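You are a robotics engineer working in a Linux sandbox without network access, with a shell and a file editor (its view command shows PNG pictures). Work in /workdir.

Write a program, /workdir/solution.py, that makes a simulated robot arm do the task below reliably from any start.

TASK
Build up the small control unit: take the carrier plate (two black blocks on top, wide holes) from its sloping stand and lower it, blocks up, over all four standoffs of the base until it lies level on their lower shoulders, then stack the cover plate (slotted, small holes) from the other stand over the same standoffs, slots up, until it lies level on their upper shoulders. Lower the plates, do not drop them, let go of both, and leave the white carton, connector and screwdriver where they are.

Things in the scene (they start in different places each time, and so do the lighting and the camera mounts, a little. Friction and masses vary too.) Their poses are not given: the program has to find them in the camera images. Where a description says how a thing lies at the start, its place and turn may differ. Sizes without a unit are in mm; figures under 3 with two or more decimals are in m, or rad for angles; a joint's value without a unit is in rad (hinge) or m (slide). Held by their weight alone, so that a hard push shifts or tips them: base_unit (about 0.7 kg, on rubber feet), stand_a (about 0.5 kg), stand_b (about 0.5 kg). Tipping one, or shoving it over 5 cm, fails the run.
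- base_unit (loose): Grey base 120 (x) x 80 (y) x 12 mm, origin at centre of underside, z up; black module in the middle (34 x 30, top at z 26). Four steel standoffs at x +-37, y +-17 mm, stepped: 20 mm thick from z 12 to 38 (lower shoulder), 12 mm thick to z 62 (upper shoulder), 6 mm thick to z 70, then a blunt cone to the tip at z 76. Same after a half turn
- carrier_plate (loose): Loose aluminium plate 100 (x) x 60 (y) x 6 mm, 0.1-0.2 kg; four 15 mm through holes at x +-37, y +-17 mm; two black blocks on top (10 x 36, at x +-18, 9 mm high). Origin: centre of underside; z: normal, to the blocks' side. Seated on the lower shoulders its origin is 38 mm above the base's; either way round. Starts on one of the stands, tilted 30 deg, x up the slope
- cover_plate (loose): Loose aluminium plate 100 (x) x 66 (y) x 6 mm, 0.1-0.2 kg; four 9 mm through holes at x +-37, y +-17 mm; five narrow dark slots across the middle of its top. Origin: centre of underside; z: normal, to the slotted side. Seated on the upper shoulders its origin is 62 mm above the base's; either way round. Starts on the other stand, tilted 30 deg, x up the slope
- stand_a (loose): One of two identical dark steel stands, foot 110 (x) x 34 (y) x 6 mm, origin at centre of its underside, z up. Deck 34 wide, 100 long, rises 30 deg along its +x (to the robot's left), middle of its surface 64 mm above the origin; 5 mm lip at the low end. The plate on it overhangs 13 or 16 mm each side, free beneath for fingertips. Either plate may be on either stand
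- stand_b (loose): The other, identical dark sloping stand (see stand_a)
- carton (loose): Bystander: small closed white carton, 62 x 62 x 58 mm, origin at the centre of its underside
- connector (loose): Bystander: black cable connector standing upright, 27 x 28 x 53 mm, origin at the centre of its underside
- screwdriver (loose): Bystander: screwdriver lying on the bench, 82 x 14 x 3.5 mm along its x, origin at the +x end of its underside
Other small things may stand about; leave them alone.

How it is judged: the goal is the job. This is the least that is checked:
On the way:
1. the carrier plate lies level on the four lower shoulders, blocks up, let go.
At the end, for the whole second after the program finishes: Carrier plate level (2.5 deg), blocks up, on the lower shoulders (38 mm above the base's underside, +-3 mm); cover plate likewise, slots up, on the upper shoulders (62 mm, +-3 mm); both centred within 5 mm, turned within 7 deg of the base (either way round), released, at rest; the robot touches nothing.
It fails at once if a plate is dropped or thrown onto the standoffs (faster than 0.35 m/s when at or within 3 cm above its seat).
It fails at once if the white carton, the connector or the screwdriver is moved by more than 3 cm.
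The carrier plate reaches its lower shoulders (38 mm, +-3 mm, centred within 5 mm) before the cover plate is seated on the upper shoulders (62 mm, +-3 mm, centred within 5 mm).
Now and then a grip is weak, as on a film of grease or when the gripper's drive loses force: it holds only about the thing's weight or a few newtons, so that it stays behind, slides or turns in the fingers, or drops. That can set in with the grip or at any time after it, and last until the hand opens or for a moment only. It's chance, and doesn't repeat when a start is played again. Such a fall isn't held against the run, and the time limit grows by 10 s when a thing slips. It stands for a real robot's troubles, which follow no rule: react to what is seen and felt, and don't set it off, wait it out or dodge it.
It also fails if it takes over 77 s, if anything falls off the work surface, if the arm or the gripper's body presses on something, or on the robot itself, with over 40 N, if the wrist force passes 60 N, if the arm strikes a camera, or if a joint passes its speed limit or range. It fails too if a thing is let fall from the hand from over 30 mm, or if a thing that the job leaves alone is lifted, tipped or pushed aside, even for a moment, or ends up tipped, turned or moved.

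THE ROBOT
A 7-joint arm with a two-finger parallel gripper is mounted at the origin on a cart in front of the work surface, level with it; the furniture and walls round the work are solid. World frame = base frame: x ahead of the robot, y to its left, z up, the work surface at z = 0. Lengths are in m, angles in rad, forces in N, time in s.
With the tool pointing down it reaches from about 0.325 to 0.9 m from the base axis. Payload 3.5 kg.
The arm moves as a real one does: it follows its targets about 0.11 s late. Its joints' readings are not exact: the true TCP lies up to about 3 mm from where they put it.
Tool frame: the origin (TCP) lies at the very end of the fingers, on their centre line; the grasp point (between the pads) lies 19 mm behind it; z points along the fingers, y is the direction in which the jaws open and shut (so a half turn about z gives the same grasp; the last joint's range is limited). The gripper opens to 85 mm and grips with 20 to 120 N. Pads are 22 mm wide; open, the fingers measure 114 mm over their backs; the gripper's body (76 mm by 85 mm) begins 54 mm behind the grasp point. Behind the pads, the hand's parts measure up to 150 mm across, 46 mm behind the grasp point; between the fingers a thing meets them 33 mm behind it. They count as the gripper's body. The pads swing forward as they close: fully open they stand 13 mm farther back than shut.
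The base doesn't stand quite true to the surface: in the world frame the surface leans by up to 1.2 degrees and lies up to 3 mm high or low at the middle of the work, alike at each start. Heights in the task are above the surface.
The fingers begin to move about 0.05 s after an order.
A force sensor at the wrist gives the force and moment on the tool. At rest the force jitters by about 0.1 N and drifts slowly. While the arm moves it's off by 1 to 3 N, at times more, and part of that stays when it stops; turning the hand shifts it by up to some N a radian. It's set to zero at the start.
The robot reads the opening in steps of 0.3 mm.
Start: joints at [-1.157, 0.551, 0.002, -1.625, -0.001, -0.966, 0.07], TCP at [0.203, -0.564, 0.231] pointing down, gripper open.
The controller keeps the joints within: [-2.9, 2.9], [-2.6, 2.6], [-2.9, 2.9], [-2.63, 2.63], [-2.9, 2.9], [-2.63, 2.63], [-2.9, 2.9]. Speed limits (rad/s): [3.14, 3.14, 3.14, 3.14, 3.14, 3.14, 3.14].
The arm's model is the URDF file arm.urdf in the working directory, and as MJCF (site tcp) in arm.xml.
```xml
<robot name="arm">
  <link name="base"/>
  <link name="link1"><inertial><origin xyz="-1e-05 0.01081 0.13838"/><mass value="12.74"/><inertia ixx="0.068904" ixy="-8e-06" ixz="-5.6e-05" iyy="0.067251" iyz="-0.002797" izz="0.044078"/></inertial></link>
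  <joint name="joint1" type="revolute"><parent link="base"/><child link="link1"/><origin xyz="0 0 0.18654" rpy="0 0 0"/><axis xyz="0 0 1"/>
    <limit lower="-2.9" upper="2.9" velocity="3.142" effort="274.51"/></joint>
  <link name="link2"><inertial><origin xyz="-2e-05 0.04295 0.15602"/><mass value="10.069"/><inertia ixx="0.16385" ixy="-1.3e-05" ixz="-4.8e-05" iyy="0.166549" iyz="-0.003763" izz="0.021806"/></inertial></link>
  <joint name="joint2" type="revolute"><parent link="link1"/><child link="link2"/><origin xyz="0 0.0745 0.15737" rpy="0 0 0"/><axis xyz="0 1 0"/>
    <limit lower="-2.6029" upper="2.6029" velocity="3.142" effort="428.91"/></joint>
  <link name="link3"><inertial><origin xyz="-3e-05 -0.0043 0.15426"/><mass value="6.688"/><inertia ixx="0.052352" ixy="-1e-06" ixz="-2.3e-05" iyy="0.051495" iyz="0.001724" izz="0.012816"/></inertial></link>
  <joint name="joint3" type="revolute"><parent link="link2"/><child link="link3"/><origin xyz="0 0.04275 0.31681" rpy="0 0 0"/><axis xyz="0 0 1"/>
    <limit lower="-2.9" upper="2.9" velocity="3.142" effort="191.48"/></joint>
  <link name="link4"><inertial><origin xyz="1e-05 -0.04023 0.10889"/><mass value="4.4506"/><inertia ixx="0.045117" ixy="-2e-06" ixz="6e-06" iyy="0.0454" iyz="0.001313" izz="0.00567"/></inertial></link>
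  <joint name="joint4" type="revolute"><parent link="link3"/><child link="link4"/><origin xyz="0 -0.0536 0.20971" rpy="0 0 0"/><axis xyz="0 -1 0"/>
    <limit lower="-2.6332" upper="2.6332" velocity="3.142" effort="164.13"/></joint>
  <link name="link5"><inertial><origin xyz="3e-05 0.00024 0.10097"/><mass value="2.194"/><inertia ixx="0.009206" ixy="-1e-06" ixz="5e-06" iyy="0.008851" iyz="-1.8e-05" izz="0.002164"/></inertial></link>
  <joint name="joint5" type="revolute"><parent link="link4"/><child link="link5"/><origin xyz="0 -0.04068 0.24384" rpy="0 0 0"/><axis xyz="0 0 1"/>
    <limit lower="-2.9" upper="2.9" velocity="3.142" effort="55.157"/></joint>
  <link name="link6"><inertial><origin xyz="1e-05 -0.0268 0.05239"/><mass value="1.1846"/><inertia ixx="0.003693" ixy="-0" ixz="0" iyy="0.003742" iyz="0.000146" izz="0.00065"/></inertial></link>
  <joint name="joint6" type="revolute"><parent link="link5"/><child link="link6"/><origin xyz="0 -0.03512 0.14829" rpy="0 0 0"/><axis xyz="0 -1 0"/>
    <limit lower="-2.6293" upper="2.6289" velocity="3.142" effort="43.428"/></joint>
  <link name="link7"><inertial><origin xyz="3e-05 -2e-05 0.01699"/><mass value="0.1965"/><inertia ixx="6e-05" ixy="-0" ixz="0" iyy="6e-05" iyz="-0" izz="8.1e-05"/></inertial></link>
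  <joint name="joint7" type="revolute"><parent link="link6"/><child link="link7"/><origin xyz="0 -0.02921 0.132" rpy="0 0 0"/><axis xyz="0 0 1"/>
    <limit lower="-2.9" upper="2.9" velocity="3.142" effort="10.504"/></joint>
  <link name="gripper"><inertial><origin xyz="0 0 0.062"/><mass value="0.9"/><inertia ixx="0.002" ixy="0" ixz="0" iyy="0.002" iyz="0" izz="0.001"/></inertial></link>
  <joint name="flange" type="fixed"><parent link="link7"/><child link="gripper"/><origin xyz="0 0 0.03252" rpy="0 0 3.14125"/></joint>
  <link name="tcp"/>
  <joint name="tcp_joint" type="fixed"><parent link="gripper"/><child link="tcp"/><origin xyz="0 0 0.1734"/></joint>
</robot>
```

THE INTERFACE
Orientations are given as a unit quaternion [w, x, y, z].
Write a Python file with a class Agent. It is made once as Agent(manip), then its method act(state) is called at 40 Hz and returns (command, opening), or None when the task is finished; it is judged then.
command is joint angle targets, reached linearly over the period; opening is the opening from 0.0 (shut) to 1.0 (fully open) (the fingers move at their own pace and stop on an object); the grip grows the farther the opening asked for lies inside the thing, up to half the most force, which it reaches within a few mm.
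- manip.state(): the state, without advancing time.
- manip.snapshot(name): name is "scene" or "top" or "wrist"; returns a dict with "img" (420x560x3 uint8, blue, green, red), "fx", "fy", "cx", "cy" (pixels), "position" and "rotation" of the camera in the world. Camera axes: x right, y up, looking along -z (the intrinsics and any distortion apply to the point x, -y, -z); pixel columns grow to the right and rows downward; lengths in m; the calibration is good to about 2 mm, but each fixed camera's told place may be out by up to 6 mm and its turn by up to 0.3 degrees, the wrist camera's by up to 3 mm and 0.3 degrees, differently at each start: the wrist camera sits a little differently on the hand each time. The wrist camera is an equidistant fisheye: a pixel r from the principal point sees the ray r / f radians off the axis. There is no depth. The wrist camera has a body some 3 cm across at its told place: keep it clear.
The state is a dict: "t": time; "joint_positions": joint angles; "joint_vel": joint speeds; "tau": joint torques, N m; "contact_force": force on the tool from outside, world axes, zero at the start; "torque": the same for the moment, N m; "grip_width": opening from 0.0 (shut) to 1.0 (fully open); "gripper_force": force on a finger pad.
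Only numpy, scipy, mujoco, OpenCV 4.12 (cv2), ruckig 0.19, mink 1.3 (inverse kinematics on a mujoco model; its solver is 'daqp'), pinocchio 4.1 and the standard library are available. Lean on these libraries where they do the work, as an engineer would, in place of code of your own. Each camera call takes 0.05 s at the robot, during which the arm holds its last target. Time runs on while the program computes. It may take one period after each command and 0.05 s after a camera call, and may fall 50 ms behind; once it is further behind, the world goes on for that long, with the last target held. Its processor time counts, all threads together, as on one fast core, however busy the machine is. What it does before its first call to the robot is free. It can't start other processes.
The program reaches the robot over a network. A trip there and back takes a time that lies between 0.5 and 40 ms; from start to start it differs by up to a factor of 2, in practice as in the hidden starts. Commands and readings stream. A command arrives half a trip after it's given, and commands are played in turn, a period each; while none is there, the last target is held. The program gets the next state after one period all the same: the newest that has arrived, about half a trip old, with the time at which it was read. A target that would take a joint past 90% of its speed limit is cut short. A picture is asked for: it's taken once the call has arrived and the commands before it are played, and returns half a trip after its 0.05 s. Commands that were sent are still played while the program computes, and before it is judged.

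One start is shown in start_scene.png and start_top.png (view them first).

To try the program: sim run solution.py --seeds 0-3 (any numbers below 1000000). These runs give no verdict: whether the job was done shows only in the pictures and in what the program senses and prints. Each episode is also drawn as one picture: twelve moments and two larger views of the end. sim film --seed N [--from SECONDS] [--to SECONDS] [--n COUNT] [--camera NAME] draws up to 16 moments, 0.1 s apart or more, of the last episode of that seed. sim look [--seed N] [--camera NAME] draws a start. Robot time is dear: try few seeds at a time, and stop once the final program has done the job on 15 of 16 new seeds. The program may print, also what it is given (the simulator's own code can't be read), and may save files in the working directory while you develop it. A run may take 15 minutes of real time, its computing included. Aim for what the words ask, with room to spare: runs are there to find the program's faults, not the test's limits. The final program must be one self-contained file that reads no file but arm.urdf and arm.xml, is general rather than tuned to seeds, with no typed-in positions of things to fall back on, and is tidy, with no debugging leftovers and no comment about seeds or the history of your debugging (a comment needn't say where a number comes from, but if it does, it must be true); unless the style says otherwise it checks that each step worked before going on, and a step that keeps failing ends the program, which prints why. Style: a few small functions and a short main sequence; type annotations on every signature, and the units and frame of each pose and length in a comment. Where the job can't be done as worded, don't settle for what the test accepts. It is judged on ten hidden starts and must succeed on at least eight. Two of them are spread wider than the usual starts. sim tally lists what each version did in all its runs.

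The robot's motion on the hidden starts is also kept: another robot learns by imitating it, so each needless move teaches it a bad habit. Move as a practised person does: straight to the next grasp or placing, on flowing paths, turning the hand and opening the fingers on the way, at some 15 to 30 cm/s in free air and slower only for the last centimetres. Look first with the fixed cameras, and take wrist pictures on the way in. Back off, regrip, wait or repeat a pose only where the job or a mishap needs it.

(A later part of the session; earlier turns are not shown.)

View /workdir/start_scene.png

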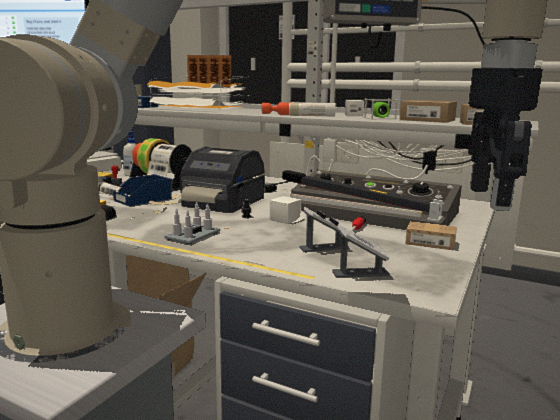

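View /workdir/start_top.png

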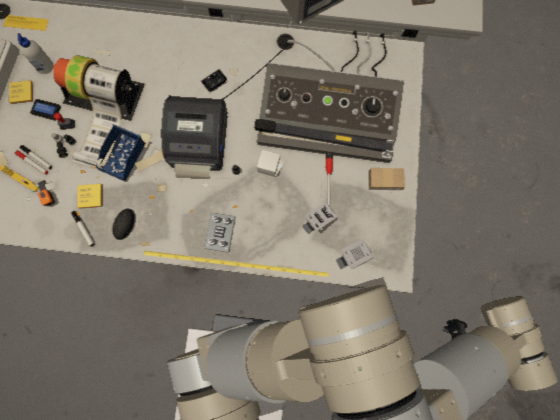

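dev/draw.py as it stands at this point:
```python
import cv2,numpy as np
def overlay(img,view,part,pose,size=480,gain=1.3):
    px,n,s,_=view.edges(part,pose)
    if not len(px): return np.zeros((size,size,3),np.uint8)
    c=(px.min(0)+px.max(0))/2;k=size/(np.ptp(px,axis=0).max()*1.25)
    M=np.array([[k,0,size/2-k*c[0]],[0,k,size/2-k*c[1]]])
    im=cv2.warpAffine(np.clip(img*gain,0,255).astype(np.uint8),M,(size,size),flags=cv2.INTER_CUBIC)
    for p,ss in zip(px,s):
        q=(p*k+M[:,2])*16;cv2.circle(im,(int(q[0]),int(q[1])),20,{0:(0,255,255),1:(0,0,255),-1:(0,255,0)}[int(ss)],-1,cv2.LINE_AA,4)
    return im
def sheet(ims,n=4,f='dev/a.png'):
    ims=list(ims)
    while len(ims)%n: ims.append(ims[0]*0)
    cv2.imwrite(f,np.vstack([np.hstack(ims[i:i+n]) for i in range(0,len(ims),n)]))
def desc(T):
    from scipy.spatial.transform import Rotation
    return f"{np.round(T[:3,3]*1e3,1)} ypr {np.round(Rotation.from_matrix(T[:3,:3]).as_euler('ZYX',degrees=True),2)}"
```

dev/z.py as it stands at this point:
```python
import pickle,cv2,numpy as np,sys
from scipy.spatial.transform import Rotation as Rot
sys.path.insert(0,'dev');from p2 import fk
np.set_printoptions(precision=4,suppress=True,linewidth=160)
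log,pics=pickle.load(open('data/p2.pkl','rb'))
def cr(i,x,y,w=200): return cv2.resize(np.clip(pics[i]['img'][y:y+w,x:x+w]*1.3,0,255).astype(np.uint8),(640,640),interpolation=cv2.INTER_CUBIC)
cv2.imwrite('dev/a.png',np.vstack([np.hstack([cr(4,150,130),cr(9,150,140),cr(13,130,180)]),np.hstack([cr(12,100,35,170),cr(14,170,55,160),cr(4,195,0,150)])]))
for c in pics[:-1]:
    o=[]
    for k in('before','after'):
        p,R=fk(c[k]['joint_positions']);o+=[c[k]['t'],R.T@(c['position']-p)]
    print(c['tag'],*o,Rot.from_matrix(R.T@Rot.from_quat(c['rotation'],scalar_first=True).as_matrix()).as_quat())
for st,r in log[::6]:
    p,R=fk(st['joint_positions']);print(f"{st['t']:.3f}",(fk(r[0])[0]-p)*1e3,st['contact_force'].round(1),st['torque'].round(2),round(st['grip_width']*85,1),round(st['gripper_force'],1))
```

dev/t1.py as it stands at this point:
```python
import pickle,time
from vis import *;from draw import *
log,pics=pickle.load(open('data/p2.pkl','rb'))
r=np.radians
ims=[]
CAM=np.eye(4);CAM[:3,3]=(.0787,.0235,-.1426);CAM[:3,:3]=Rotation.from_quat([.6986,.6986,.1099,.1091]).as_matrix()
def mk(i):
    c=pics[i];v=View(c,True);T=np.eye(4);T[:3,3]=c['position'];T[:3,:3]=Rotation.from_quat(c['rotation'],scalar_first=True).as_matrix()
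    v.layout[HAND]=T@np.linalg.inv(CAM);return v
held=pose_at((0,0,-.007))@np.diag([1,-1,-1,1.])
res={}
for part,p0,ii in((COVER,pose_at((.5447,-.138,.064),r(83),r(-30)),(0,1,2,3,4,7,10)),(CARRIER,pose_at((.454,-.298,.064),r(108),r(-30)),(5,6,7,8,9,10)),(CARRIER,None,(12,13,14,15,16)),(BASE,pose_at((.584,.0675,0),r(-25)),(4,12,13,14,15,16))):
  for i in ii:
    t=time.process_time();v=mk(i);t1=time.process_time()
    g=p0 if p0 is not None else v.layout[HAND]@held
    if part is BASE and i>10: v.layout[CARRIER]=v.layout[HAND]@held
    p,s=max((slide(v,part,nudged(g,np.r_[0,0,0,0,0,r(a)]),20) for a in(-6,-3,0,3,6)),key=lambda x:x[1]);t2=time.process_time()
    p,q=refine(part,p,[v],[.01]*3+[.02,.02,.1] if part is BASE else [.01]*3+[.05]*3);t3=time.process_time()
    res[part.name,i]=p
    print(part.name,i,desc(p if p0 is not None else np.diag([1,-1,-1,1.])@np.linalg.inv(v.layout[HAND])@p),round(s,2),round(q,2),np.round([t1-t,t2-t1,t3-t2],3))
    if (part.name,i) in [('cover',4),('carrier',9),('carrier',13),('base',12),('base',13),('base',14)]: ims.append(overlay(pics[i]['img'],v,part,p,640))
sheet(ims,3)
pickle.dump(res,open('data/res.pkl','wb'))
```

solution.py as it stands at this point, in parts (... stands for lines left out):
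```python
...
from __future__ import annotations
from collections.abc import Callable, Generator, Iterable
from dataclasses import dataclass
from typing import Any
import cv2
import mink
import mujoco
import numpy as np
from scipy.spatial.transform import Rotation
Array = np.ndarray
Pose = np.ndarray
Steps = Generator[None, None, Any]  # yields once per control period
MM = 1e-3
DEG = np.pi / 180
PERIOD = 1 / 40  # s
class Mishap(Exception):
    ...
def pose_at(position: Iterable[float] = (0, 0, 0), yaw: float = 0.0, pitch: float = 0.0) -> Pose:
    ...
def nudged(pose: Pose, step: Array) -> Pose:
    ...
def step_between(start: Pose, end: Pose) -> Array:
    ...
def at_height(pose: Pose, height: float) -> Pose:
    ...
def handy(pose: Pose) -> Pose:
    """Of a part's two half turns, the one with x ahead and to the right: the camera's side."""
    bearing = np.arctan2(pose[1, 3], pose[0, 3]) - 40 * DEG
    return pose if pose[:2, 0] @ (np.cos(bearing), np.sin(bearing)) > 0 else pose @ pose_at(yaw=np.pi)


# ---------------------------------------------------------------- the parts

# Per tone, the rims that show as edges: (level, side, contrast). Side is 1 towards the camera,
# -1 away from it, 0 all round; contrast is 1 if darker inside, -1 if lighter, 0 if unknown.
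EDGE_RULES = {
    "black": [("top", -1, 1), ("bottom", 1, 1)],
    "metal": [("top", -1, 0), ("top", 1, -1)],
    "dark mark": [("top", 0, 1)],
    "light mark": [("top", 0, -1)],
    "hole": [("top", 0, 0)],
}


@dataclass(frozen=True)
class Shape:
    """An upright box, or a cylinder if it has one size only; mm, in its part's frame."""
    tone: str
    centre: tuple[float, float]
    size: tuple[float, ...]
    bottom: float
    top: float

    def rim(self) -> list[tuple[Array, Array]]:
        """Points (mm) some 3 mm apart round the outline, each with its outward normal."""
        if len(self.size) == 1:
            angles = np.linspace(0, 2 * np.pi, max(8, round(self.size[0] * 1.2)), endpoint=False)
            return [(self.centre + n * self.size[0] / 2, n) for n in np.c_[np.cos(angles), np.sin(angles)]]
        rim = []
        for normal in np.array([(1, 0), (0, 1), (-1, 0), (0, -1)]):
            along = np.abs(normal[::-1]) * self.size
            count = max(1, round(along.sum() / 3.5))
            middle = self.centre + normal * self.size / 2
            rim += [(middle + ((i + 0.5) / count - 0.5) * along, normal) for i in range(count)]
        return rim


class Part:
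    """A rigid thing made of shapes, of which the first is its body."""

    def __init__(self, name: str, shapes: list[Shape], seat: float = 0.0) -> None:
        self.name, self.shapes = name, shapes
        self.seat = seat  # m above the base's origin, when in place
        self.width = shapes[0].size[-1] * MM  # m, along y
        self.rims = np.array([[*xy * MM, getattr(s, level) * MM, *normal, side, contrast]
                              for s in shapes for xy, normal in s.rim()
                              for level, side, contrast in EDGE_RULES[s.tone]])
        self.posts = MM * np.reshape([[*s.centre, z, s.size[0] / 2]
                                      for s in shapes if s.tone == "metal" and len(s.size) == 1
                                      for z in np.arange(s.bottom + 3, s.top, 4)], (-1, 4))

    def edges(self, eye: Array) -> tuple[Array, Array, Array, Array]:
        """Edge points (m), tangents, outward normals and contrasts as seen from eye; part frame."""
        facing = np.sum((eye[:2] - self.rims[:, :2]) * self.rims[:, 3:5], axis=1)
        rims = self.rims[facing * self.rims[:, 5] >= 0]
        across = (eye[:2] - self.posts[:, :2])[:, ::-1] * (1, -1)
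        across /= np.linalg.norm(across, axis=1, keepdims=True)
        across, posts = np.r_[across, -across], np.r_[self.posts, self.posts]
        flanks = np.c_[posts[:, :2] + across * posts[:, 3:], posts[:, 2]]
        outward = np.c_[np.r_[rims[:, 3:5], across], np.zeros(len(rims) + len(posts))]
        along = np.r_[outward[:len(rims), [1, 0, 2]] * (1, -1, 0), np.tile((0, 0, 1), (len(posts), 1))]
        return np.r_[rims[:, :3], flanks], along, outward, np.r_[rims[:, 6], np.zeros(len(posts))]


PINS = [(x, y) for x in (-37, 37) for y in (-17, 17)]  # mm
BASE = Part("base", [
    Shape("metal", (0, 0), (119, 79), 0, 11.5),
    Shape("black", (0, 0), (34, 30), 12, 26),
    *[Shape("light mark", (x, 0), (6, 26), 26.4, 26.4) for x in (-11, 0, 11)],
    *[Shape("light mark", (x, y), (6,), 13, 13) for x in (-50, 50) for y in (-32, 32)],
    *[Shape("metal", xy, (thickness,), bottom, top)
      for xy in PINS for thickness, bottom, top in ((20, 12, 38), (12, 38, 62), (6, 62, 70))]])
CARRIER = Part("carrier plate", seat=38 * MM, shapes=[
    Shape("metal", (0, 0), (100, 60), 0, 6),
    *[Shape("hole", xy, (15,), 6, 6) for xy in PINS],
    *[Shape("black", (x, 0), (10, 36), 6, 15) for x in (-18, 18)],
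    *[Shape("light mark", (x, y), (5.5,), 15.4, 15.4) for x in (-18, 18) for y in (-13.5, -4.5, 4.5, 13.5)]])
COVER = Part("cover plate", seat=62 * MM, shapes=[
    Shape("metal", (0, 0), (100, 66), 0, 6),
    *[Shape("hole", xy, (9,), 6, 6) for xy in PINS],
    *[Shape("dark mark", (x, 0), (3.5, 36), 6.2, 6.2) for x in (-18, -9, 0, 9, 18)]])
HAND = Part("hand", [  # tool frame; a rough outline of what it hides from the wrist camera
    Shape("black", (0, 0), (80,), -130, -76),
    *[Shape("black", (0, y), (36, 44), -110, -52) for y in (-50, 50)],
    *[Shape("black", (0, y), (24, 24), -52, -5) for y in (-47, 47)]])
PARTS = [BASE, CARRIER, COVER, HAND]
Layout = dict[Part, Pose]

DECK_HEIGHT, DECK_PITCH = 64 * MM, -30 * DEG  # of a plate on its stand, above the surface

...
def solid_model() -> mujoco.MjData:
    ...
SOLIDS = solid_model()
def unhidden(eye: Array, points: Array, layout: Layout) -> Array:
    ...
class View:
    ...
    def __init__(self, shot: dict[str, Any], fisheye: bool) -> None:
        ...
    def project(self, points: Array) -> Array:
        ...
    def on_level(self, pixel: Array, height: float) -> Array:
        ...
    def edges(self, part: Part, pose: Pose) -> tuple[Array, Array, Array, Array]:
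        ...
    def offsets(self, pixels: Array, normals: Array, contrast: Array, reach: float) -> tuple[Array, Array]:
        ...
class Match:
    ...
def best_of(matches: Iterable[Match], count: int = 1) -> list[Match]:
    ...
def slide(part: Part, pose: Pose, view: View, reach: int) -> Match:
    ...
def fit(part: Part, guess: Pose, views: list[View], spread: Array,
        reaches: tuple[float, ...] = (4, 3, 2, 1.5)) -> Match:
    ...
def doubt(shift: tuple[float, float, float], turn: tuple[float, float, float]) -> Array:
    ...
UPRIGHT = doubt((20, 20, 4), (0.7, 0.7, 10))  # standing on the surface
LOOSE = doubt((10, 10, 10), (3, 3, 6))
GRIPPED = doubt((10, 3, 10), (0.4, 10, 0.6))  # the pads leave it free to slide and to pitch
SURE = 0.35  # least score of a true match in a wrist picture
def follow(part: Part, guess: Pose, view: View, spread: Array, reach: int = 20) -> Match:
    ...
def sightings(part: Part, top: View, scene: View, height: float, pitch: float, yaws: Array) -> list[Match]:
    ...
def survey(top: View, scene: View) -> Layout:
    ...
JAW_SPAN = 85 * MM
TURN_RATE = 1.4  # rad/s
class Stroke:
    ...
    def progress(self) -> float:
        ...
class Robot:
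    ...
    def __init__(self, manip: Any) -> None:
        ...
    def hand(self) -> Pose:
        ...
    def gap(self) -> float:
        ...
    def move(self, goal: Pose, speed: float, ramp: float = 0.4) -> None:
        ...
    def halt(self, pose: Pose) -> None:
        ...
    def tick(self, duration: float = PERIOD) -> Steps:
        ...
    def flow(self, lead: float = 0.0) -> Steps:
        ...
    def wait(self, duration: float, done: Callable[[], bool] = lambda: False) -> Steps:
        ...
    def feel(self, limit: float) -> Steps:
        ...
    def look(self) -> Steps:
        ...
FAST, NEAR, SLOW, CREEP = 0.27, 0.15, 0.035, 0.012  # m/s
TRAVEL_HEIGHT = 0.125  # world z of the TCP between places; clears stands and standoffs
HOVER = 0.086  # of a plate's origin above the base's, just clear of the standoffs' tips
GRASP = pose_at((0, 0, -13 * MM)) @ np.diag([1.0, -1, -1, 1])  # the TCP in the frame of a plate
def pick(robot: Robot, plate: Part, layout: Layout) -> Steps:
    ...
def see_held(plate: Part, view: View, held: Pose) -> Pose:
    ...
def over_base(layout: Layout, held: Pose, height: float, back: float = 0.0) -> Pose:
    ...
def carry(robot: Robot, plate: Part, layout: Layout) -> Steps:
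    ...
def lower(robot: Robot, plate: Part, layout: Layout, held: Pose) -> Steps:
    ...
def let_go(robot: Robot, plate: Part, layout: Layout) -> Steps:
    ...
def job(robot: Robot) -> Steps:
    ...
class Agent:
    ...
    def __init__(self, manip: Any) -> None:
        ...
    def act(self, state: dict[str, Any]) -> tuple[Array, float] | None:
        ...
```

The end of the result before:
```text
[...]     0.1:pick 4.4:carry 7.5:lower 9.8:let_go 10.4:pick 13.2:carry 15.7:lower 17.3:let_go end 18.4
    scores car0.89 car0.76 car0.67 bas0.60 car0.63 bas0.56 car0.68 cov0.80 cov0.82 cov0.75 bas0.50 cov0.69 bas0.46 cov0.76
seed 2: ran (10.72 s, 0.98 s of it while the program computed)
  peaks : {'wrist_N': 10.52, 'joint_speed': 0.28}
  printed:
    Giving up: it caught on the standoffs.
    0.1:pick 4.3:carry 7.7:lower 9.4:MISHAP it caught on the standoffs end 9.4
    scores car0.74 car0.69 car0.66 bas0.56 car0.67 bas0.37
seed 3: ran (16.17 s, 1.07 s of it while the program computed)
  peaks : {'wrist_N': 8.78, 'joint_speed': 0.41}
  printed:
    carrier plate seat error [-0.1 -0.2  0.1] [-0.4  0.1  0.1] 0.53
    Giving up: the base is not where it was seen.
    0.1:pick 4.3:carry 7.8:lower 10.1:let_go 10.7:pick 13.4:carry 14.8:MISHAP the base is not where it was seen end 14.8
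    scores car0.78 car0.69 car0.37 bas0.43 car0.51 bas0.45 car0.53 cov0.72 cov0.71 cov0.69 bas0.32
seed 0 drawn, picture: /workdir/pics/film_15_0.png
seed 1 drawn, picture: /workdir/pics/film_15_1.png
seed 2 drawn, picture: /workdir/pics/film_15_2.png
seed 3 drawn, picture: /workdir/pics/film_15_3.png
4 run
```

```bash
cd /workdir; cat > dev/show.py <<'E'
import sys,pickle;sys.path.insert(0,'/workdir');sys.dont_write_bytecode=True
import solution as S;from draw import *
np.set_printoptions(precision=2,suppress=True,linewidth=200)
PN={p.name:p for p in S.PARTS}
def load(s): return pickle.load(open(f'data/run{s}.pkl','rb'))
def view(L,i,layout):
    v=S.View(L['pics'][i],True);v.layout={PN[k]:T for k,T in layout.items()};return v
if __name__=='__main__':
  ims=[]
  for s in sys.argv[2:]:
    L=load(s)
    for f in L['fits']:
        if sys.argv[1]!='all' and not any(k in f['part']+f['phase'] for k in sys.argv[1].split(',')): continue
        i=f['views'][-1];v=view(L,i,f['layout'])
        im=overlay(L['pics'][i]['img'],v,PN[f['part']],f['pose'],480)
        cv2.putText(im,f"{s} {L['pics'][i]['tag']} {f['score']:.2f}",(5,20),0,.6,(255,0,255),2);ims.append(im)
        T=f['pose'] if f['part']=='base' or f['phase'] not in('carry','line_up') else S.GRASP@np.linalg.inv(f['layout']['hand'])@f['pose']
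        print(s,L['pics'][i]['tag'],f['part'],desc(T),round(f['score'],2))
  sheet(ims[:20],4)
E
python dev/show.py carry 2 3 1
```

View /workdir/dev/a.png

```text
2 carry 6.9 carrier plate [ 0.4 -0.8 -2.1] ypr [-0.32 -3.18 -0.02] 0.66
2 carry 6.9 base [486.4 219.   -1.1] ypr [-21.42   0.18   0.77] 0.56
2 carry 7.3 carrier plate [ 0.9 -0.8 -2.3] ypr [-0.23 -4.54 -0.06] 0.67
2 carry 7.3 base [486.5 217.7  -2.6] ypr [-21.79   0.01  -0.09] 0.37
3 carry 7.1 carrier plate [ 2.8 -1.7 -3.1] ypr [ 0.04 -1.29 -0.05] 0.37
3 carry 7.1 base [432.3 192.4   3.7] ypr [ 3.53 -0.76  0.36] 0.43
3 carry 7.4 carrier plate [ 1.7 -0.6 -6.6] ypr [-0.21 -3.34 -0.1 ] 0.51
3 carry 7.4 base [431.8 193.2   2.9] ypr [ 3.5  -0.98  0.43] 0.45
3 carry 14.8 cover plate [-0.3 -0.8 -1.3] ypr [-0.13  1.25  0.  ] 0.69
3 carry 14.8 base [431.6 193.1   2. ] ypr [ 3.59 -0.76  0.38] 0.32
1 carry 6.7 carrier plate [ 0.7  1.2 -2.1] ypr [-0.12 -4.13  0.05] 0.67
1 carry 6.7 base [562.4 206.3   2.8] ypr [22.61 -0.59  0.15] 0.6
1 carry 7.1 carrier plate [ 0.7  1.3 -2.2] ypr [-0.17 -4.26  0.1 ] 0.63
1 carry 7.1 base [562.4 205.7   3.8] ypr [22.67 -0.45  0.05] 0.56
1 carry 14.9 cover plate [ 0.3  1.3 -0.4] ypr [ 0.   -0.43  0.03] 0.75
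1 carry 14.9 base [562.7 206.5   3.1] ypr [22.47 -0.75  0.37] 0.5
1 carry 15.3 cover plate [ 0.2  1.3 -0.4] ypr [ 0.06 -0.47  0.07] 0.69
1 carry 15.3 base [562.2 205.7   5.8] ypr [22.61 -0.54  1.08] 0.46
```

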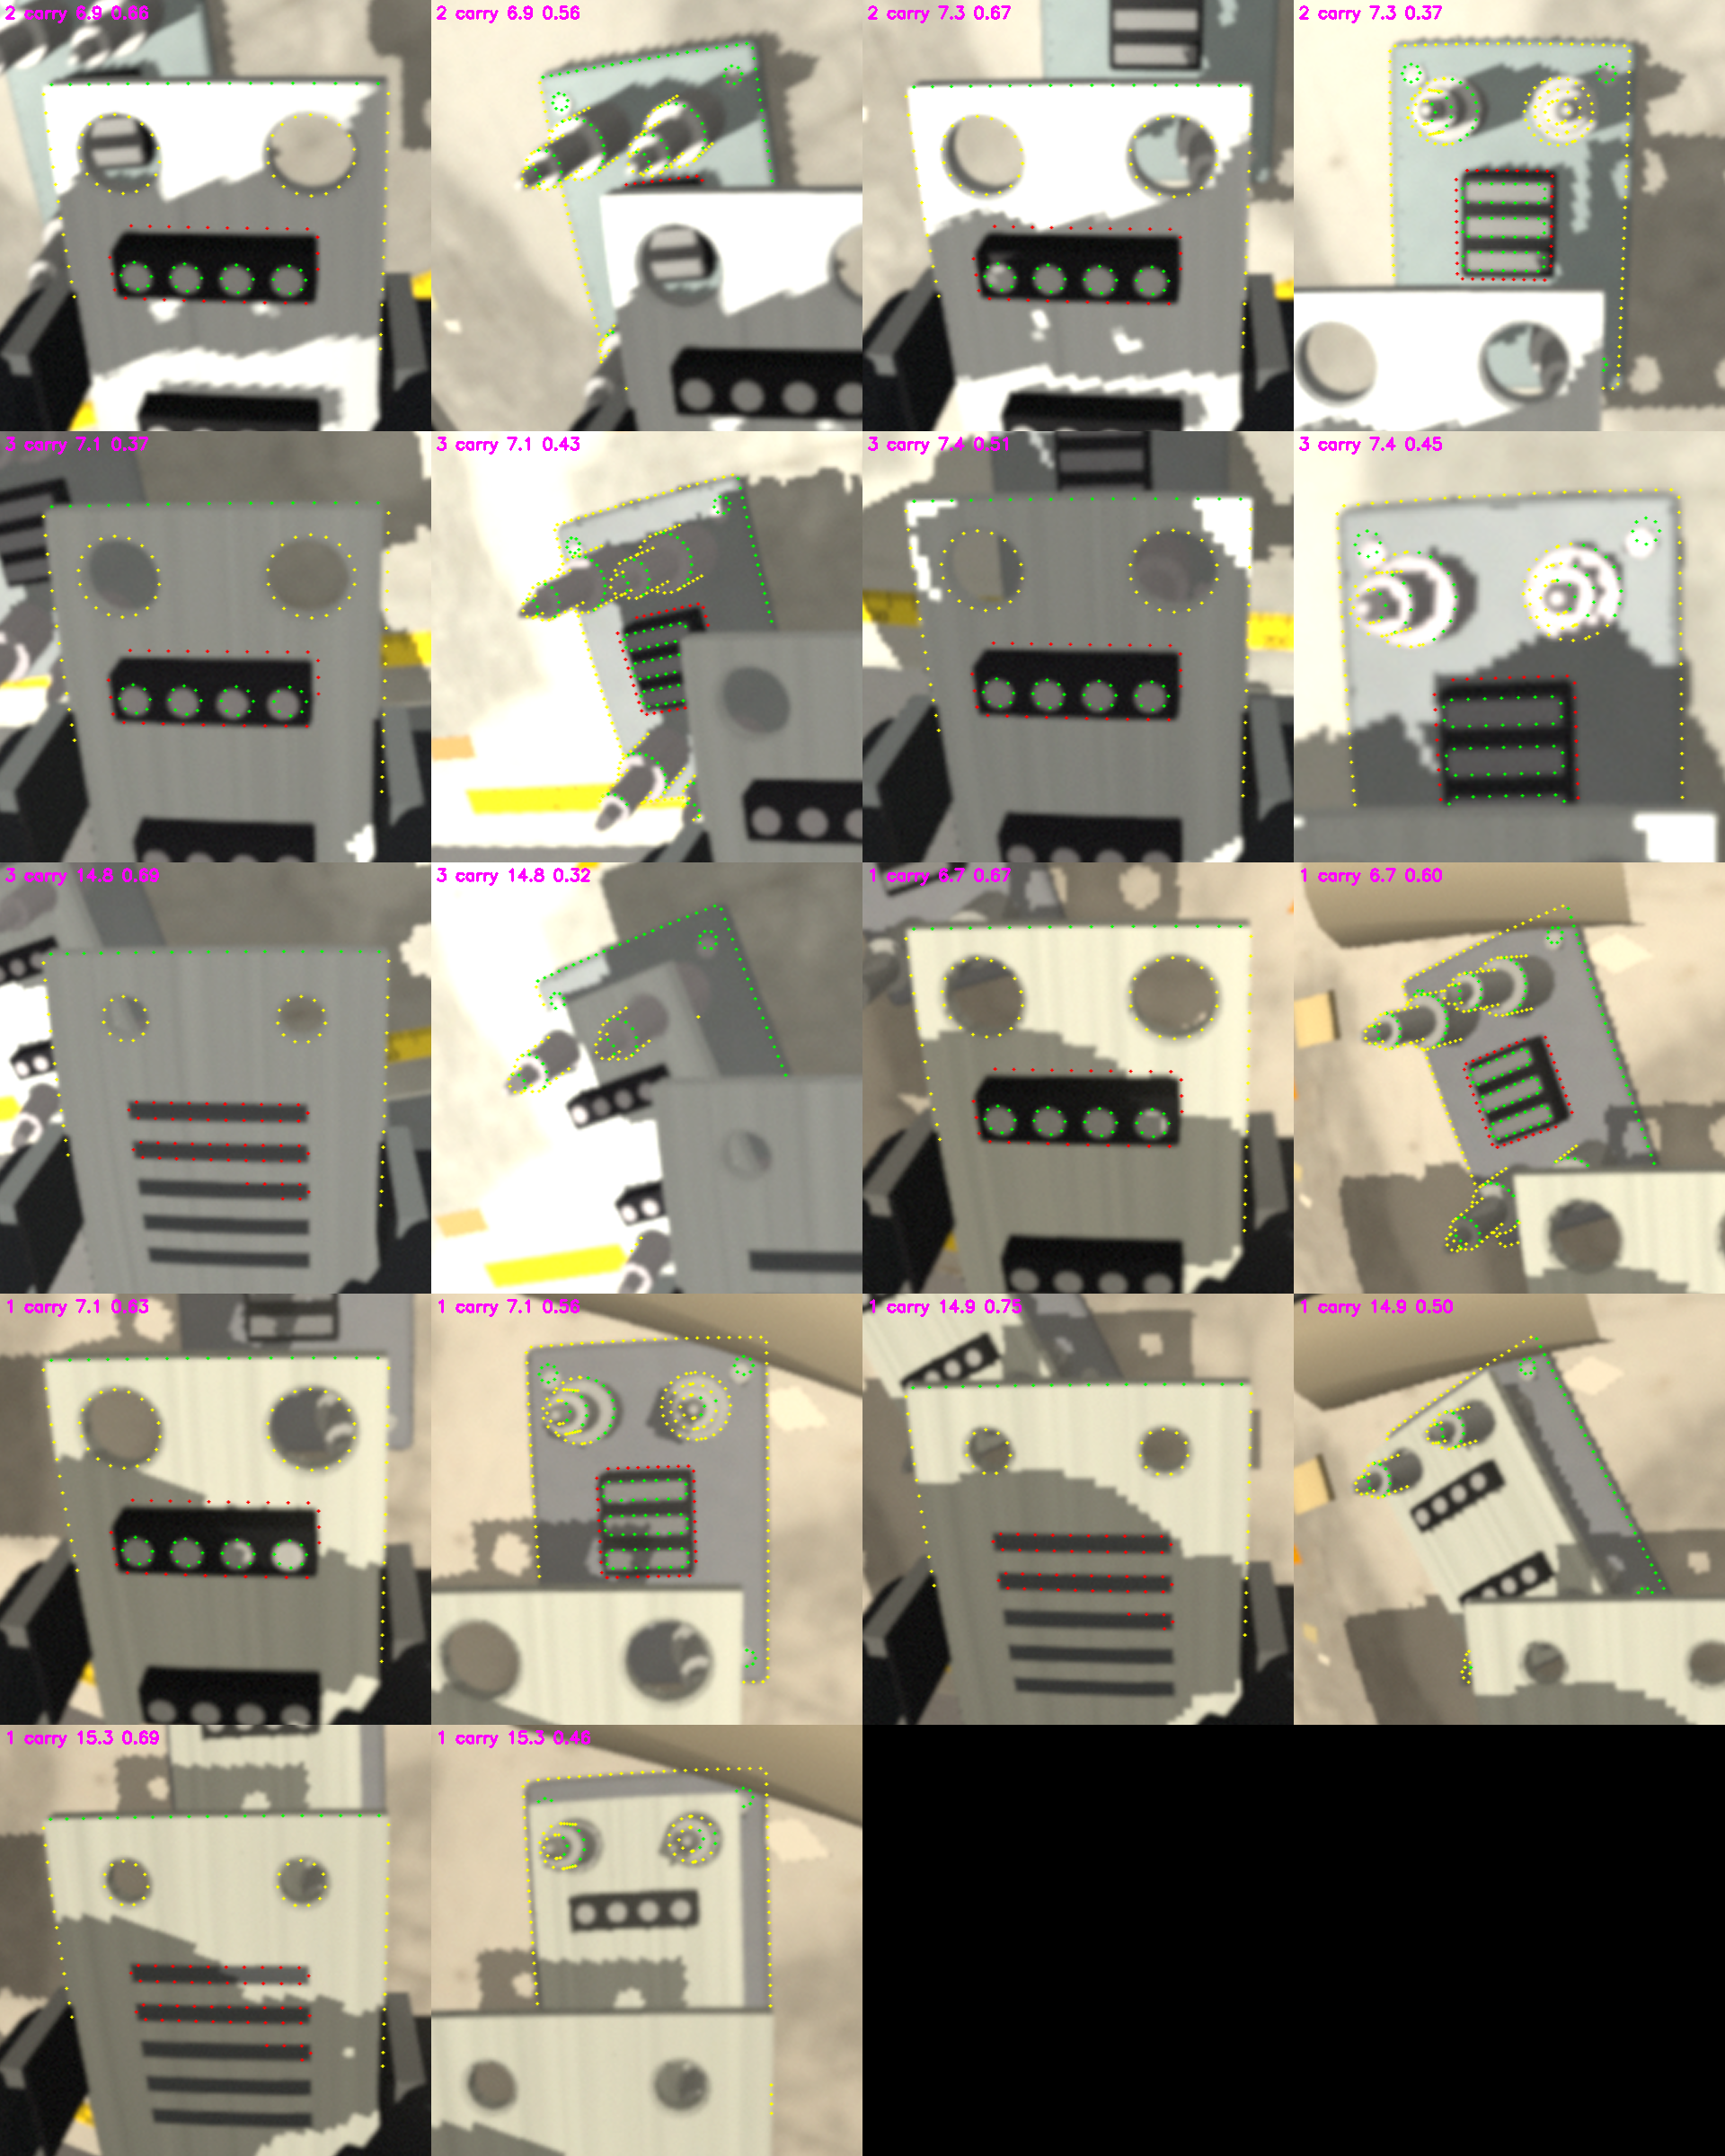

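```bash
cd /workdir; python - <<'E'
import re
s=open('solution.py').read()
s=s.replace('''    Shape("black", (0, 0), (80,), -130, -76),
    *[Shape("black", (0, y), (36, 44), -110, -52) for y in (-50, 50)],
    *[Shape("black", (0, y), (24, 24), -52, -5) for y in (-47, 47)]])''','''    Shape("black", (0, 0), (76, 84), -130, -100),
    *[Shape("black", (0, y), (36, 44), -100, -55) for y in (-55, 55)],
    *[Shape("black", (0, y), (24, 24), -55, -5) for y in (-47, 47)]])''')
open('solution.py','w').write(s)
E
cat > dev/hm.py <<'E'
from show import *
L=load(1);ims=[]
for f in [L['fits'][i] for i in(1,4,11,13)]:
    i=f['views'][-1];v=view(L,i,f['layout']);im=np.clip(L['pics'][i]['img']*1.5,0,255).astype(np.uint8)
    px=np.array([(u,w) for u in range(0,560,5) for w in range(200,420,5)],float)
    P=np.array([v.on_level(p,v.eye[2]-.2) for p in px]);k=S.unhidden(v.eye,P,{S.HAND:v.layout[S.HAND]})
    for p in px[~k].astype(int): cv2.circle(im,tuple(p),1,(0,0,255))
    ims.append(cv2.resize(im,None,fx=1.5,fy=1.5))
sheet(ims,2)
E
python dev/hm.py
cat > dev/cal.py <<'E'
from show import *
import glob,re
Shape,Part,PINS=S.Shape,S.Part,S.PINS
def base(p): return Part('base',[Shape("metal",(0,0),(p['L'],p['W']),0,p['T']),Shape("black",(0,0),(p['mx'],p['my']),12,p['mt']),
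  *[Shape("light mark",(x*p['bp'],0),(p['bw'],p['bl']),p['bz'],p['bz']) for x in(-1,0,1)],
  *[Shape("light mark",(x*p['sx'],y*p['sy']),(p['sd'],),p['sz'],p['sz']) for x in(-1,1) for y in(-1,1)],
  *[Shape("metal",xy,(d,),b,t) for xy in PINS for d,b,t in((p['d1'],12,38),(p['d2'],38,62),(p['d3'],62,70))]])
def car(p): return Part('c',[Shape("metal",(0,0),(p['L'],p['W']),0,p['T']),*[Shape("hole",xy,(p['hd'],),6,6) for xy in PINS],
  *[Shape("black",(x*p['kx'],0),(p['kw'],p['kl']),p['kb'],p['kt']) for x in(-1,1)],
  *[Shape("light mark",(x*p['kx'],y*p['sp']),(p['sd'],),p['sz'],p['sz']) for x in(-1,1) for y in(-1.5,-.5,.5,1.5)]])
def cov(p): return Part('c',[Shape("metal",(0,0),(p['L'],p['W']),0,p['T']),*[Shape("hole",xy,(p['hd'],),6,6) for xy in PINS],
  *[Shape("dark mark",(x*p['sp'],0),(p['sw'],p['sl']),p['sz'],p['sz']) for x in(-2,-1,0,1,2)]])
M={'base':(base,dict(L=119,W=79,T=11.5,mx=34,my=30,mt=26,bp=11,bw=6,bl=26,bz=26.4,sx=50,sy=32,sd=6,sz=13,d1=20,d2=12,d3=6)),
 'carrier plate':(car,dict(L=100,W=60,T=6,hd=15,kx=18,kw=10,kl=36,kb=6,kt=15,sp=9,sd=5.5,sz=15.4)),
 'cover plate':(cov,dict(L=100,W=66,T=6,hd=9,sp=9,sw=3.5,sl=36,sz=6.2))}
gamma=float(sys.argv[1])
items={k:[] for k in M}
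def mk(c,lay):
    c=dict(c);c['img']=(255*(c['img']/255.)**gamma).astype(np.float32);v=S.View(c,True);v.layout={PN[k]:T for k,T in lay.items()}
    v.level=(v.level-20)*gamma+20/gamma**2;return v
for fn in glob.glob('data/run*.pkl'):
    L=pickle.load(open(fn,'rb'))
    for f in L['fits']:
        if f['score']>.36: items[f['part']].append([mk(L['pics'][f['views'][-1]],f['layout']),f['pose'],f])
log,pics=pickle.load(open('data/p2.pkl','rb'));res=pickle.load(open('data/res.pkl','rb'))
for (n,i),T in res.items():
    if n=='base' and i>12: continue
    n=n if n=='base' else n+' plate'
    if i<9 or n!='carrier plate': items[n].append([mk(pics[i],{}),T,None])
uh=S.unhidden
for name,(mkp,p) in M.items():
    keys=list(p);orig=PN[name];p={k:v+1e-3 for k,v in p.items()}
    for it in range(7):
        part=mkp(p);pert=[mkp({**p,k:p[k]+1e-4}) for k in keys]
        S.PARTS[S.PARTS.index(orig)]=part
        H=np.eye(len(keys))*1.;g=np.zeros(len(keys));sc=[];rm=[]
        for e in items[name]:
            v,T,f=e;v.layout.pop(orig,None)
            sp=S.doubt((20,20,20),(3,3,5))
            m=S.fit(part,T,[v],sp,(3,2,1.5) if it==0 else (1.5,));e[1]=T=m.pose;sc.append(m.score)
            st={}
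            def cap(*a): st['k']=uh(*a);return st['k']
            S.unhidden=cap;px,n,c,rows=v.edges(part,T);S.unhidden=uh;k=st['k']
            off,cl=v.offsets(px,n,c,2);w=cl/(1+(off/.7)**2)**2;rm.append(np.sqrt((cl*(abs(off)<1)*off**2).sum()/(cl*(abs(off)<1)).sum()))
            eye=(v.eye-T[:3,3])@T[:3,:3];P0=part.edges(eye)[0]
            try: D=np.array([np.sum(((q.edges(eye)[0]-P0)[k]@T[:3,:3].T)*rows[:,:3],1)/1e-4 for q in pert]).T
            except ValueError: continue
            A=rows.T*w@rows+np.diag(sp**-2.)*.1;B=rows.T*w@D
            H+=D.T*w@D-B.T@np.linalg.solve(A,B);g+=D.T*w@off-B.T@np.linalg.solve(A,rows.T*w@off)
        S.PARTS[S.PARTS.index(part)]=orig
        d=np.linalg.solve(H,g);p={k:p[k]+x for k,x in zip(keys,d)}
    print(name,len(sc),'score',np.mean(sc).round(3),'rms',np.mean(rm).round(3),' '.join(f'{k}={v:.2f}({s:.2f})' for (k,v),s in zip(p.items(),.5*np.sqrt(np.diag(np.linalg.inv(H))))))
E
for g in 1 1.6 2.2; do python dev/cal.py $g; done
```

View /workdir/dev/a.png

```text
base 14 score 0.591 rms 0.354 L=117.71(0.13) W=78.67(0.09) T=11.96(0.17) mx=33.61(0.50) my=29.46(0.50) mt=25.11(0.50) bp=10.94(0.50) bw=6.26(0.50) bl=25.77(0.50) bz=25.70(0.50) sx=48.06(0.08) sy=30.79(0.08) sd=5.96(0.10) sz=14.11(0.20) d1=19.18(0.06) d2=11.35(0.07) d3=5.74(0.06)
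carrier plate 23 score 0.687 rms 0.332 L=100.00(0.06) W=59.92(0.05) T=6.61(0.06) hd=14.85(0.03) kx=17.90(0.02) kw=9.42(0.12) kl=35.23(0.09) kb=6.76(0.50) kt=15.48(0.11) sp=8.77(0.01) sd=5.47(0.02) sz=16.10(0.05)
cover plate 20 score 0.797 rms 0.236 L=99.83(0.07) W=65.69(0.06) T=7.11(0.07) hd=8.94(0.03) sp=8.97(0.01) sw=3.79(0.02) sl=35.61(0.05) sz=7.15(0.05)
base 14 score 0.606 rms 0.349 L=117.58(0.13) W=78.46(0.09) T=12.27(0.17) mx=34.07(0.15) my=29.39(0.50) mt=24.31(0.50) bp=10.95(0.50) bw=5.99(0.50) bl=25.49(0.50) bz=25.35(0.50) sx=48.00(0.08) sy=30.76(0.07) sd=5.87(0.09) sz=14.18(0.19) d1=19.06(0.05) d2=11.32(0.06) d3=5.87(0.06)
carrier plate 23 score 0.693 rms 0.31 L=99.91(0.06) W=59.84(0.05) T=6.73(0.06) hd=15.01(0.03) kx=17.93(0.02) kw=9.77(0.09) kl=35.75(0.05) kb=7.69(0.10) kt=15.36(0.09) sp=8.78(0.01) sd=5.14(0.02) sz=16.17(0.05)
cover plate 20 score 0.805 rms 0.221 L=99.74(0.07) W=65.72(0.06) T=7.14(0.07) hd=9.10(0.03) sp=8.97(0.01) sw=4.02(0.02) sl=35.82(0.05) sz=7.20(0.05)
base 14 score 0.587 rms 0.355 L=117.47(0.13) W=78.19(0.09) T=12.31(0.17) mx=34.01(0.14) my=29.21(0.50) mt=25.17(0.48) bp=10.96(0.50) bw=5.71(0.50) bl=25.37(0.50) bz=25.34(0.50) sx=47.97(0.08) sy=30.74(0.08) sd=5.72(0.10) sz=14.00(0.20) d1=18.99(0.05) d2=11.41(0.07) d3=5.97(0.06)
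carrier plate 23 score 0.702 rms 0.31 L=99.73(0.06) W=59.74(0.05) T=6.96(0.06) hd=15.13(0.03) kx=17.92(0.01) kw=10.07(0.07) kl=35.97(0.05) kb=7.91(0.09) kt=15.33(0.08) sp=8.77(0.01) sd=4.85(0.02) sz=16.33(0.05)
cover plate 20 score 0.806 rms 0.221 L=99.62(0.07) W=65.71(0.06) T=7.18(0.07) hd=9.28(0.03) sp=8.97(0.01) sw=4.22(0.02) sl=36.00(0.05) sz=7.26(0.06)
```

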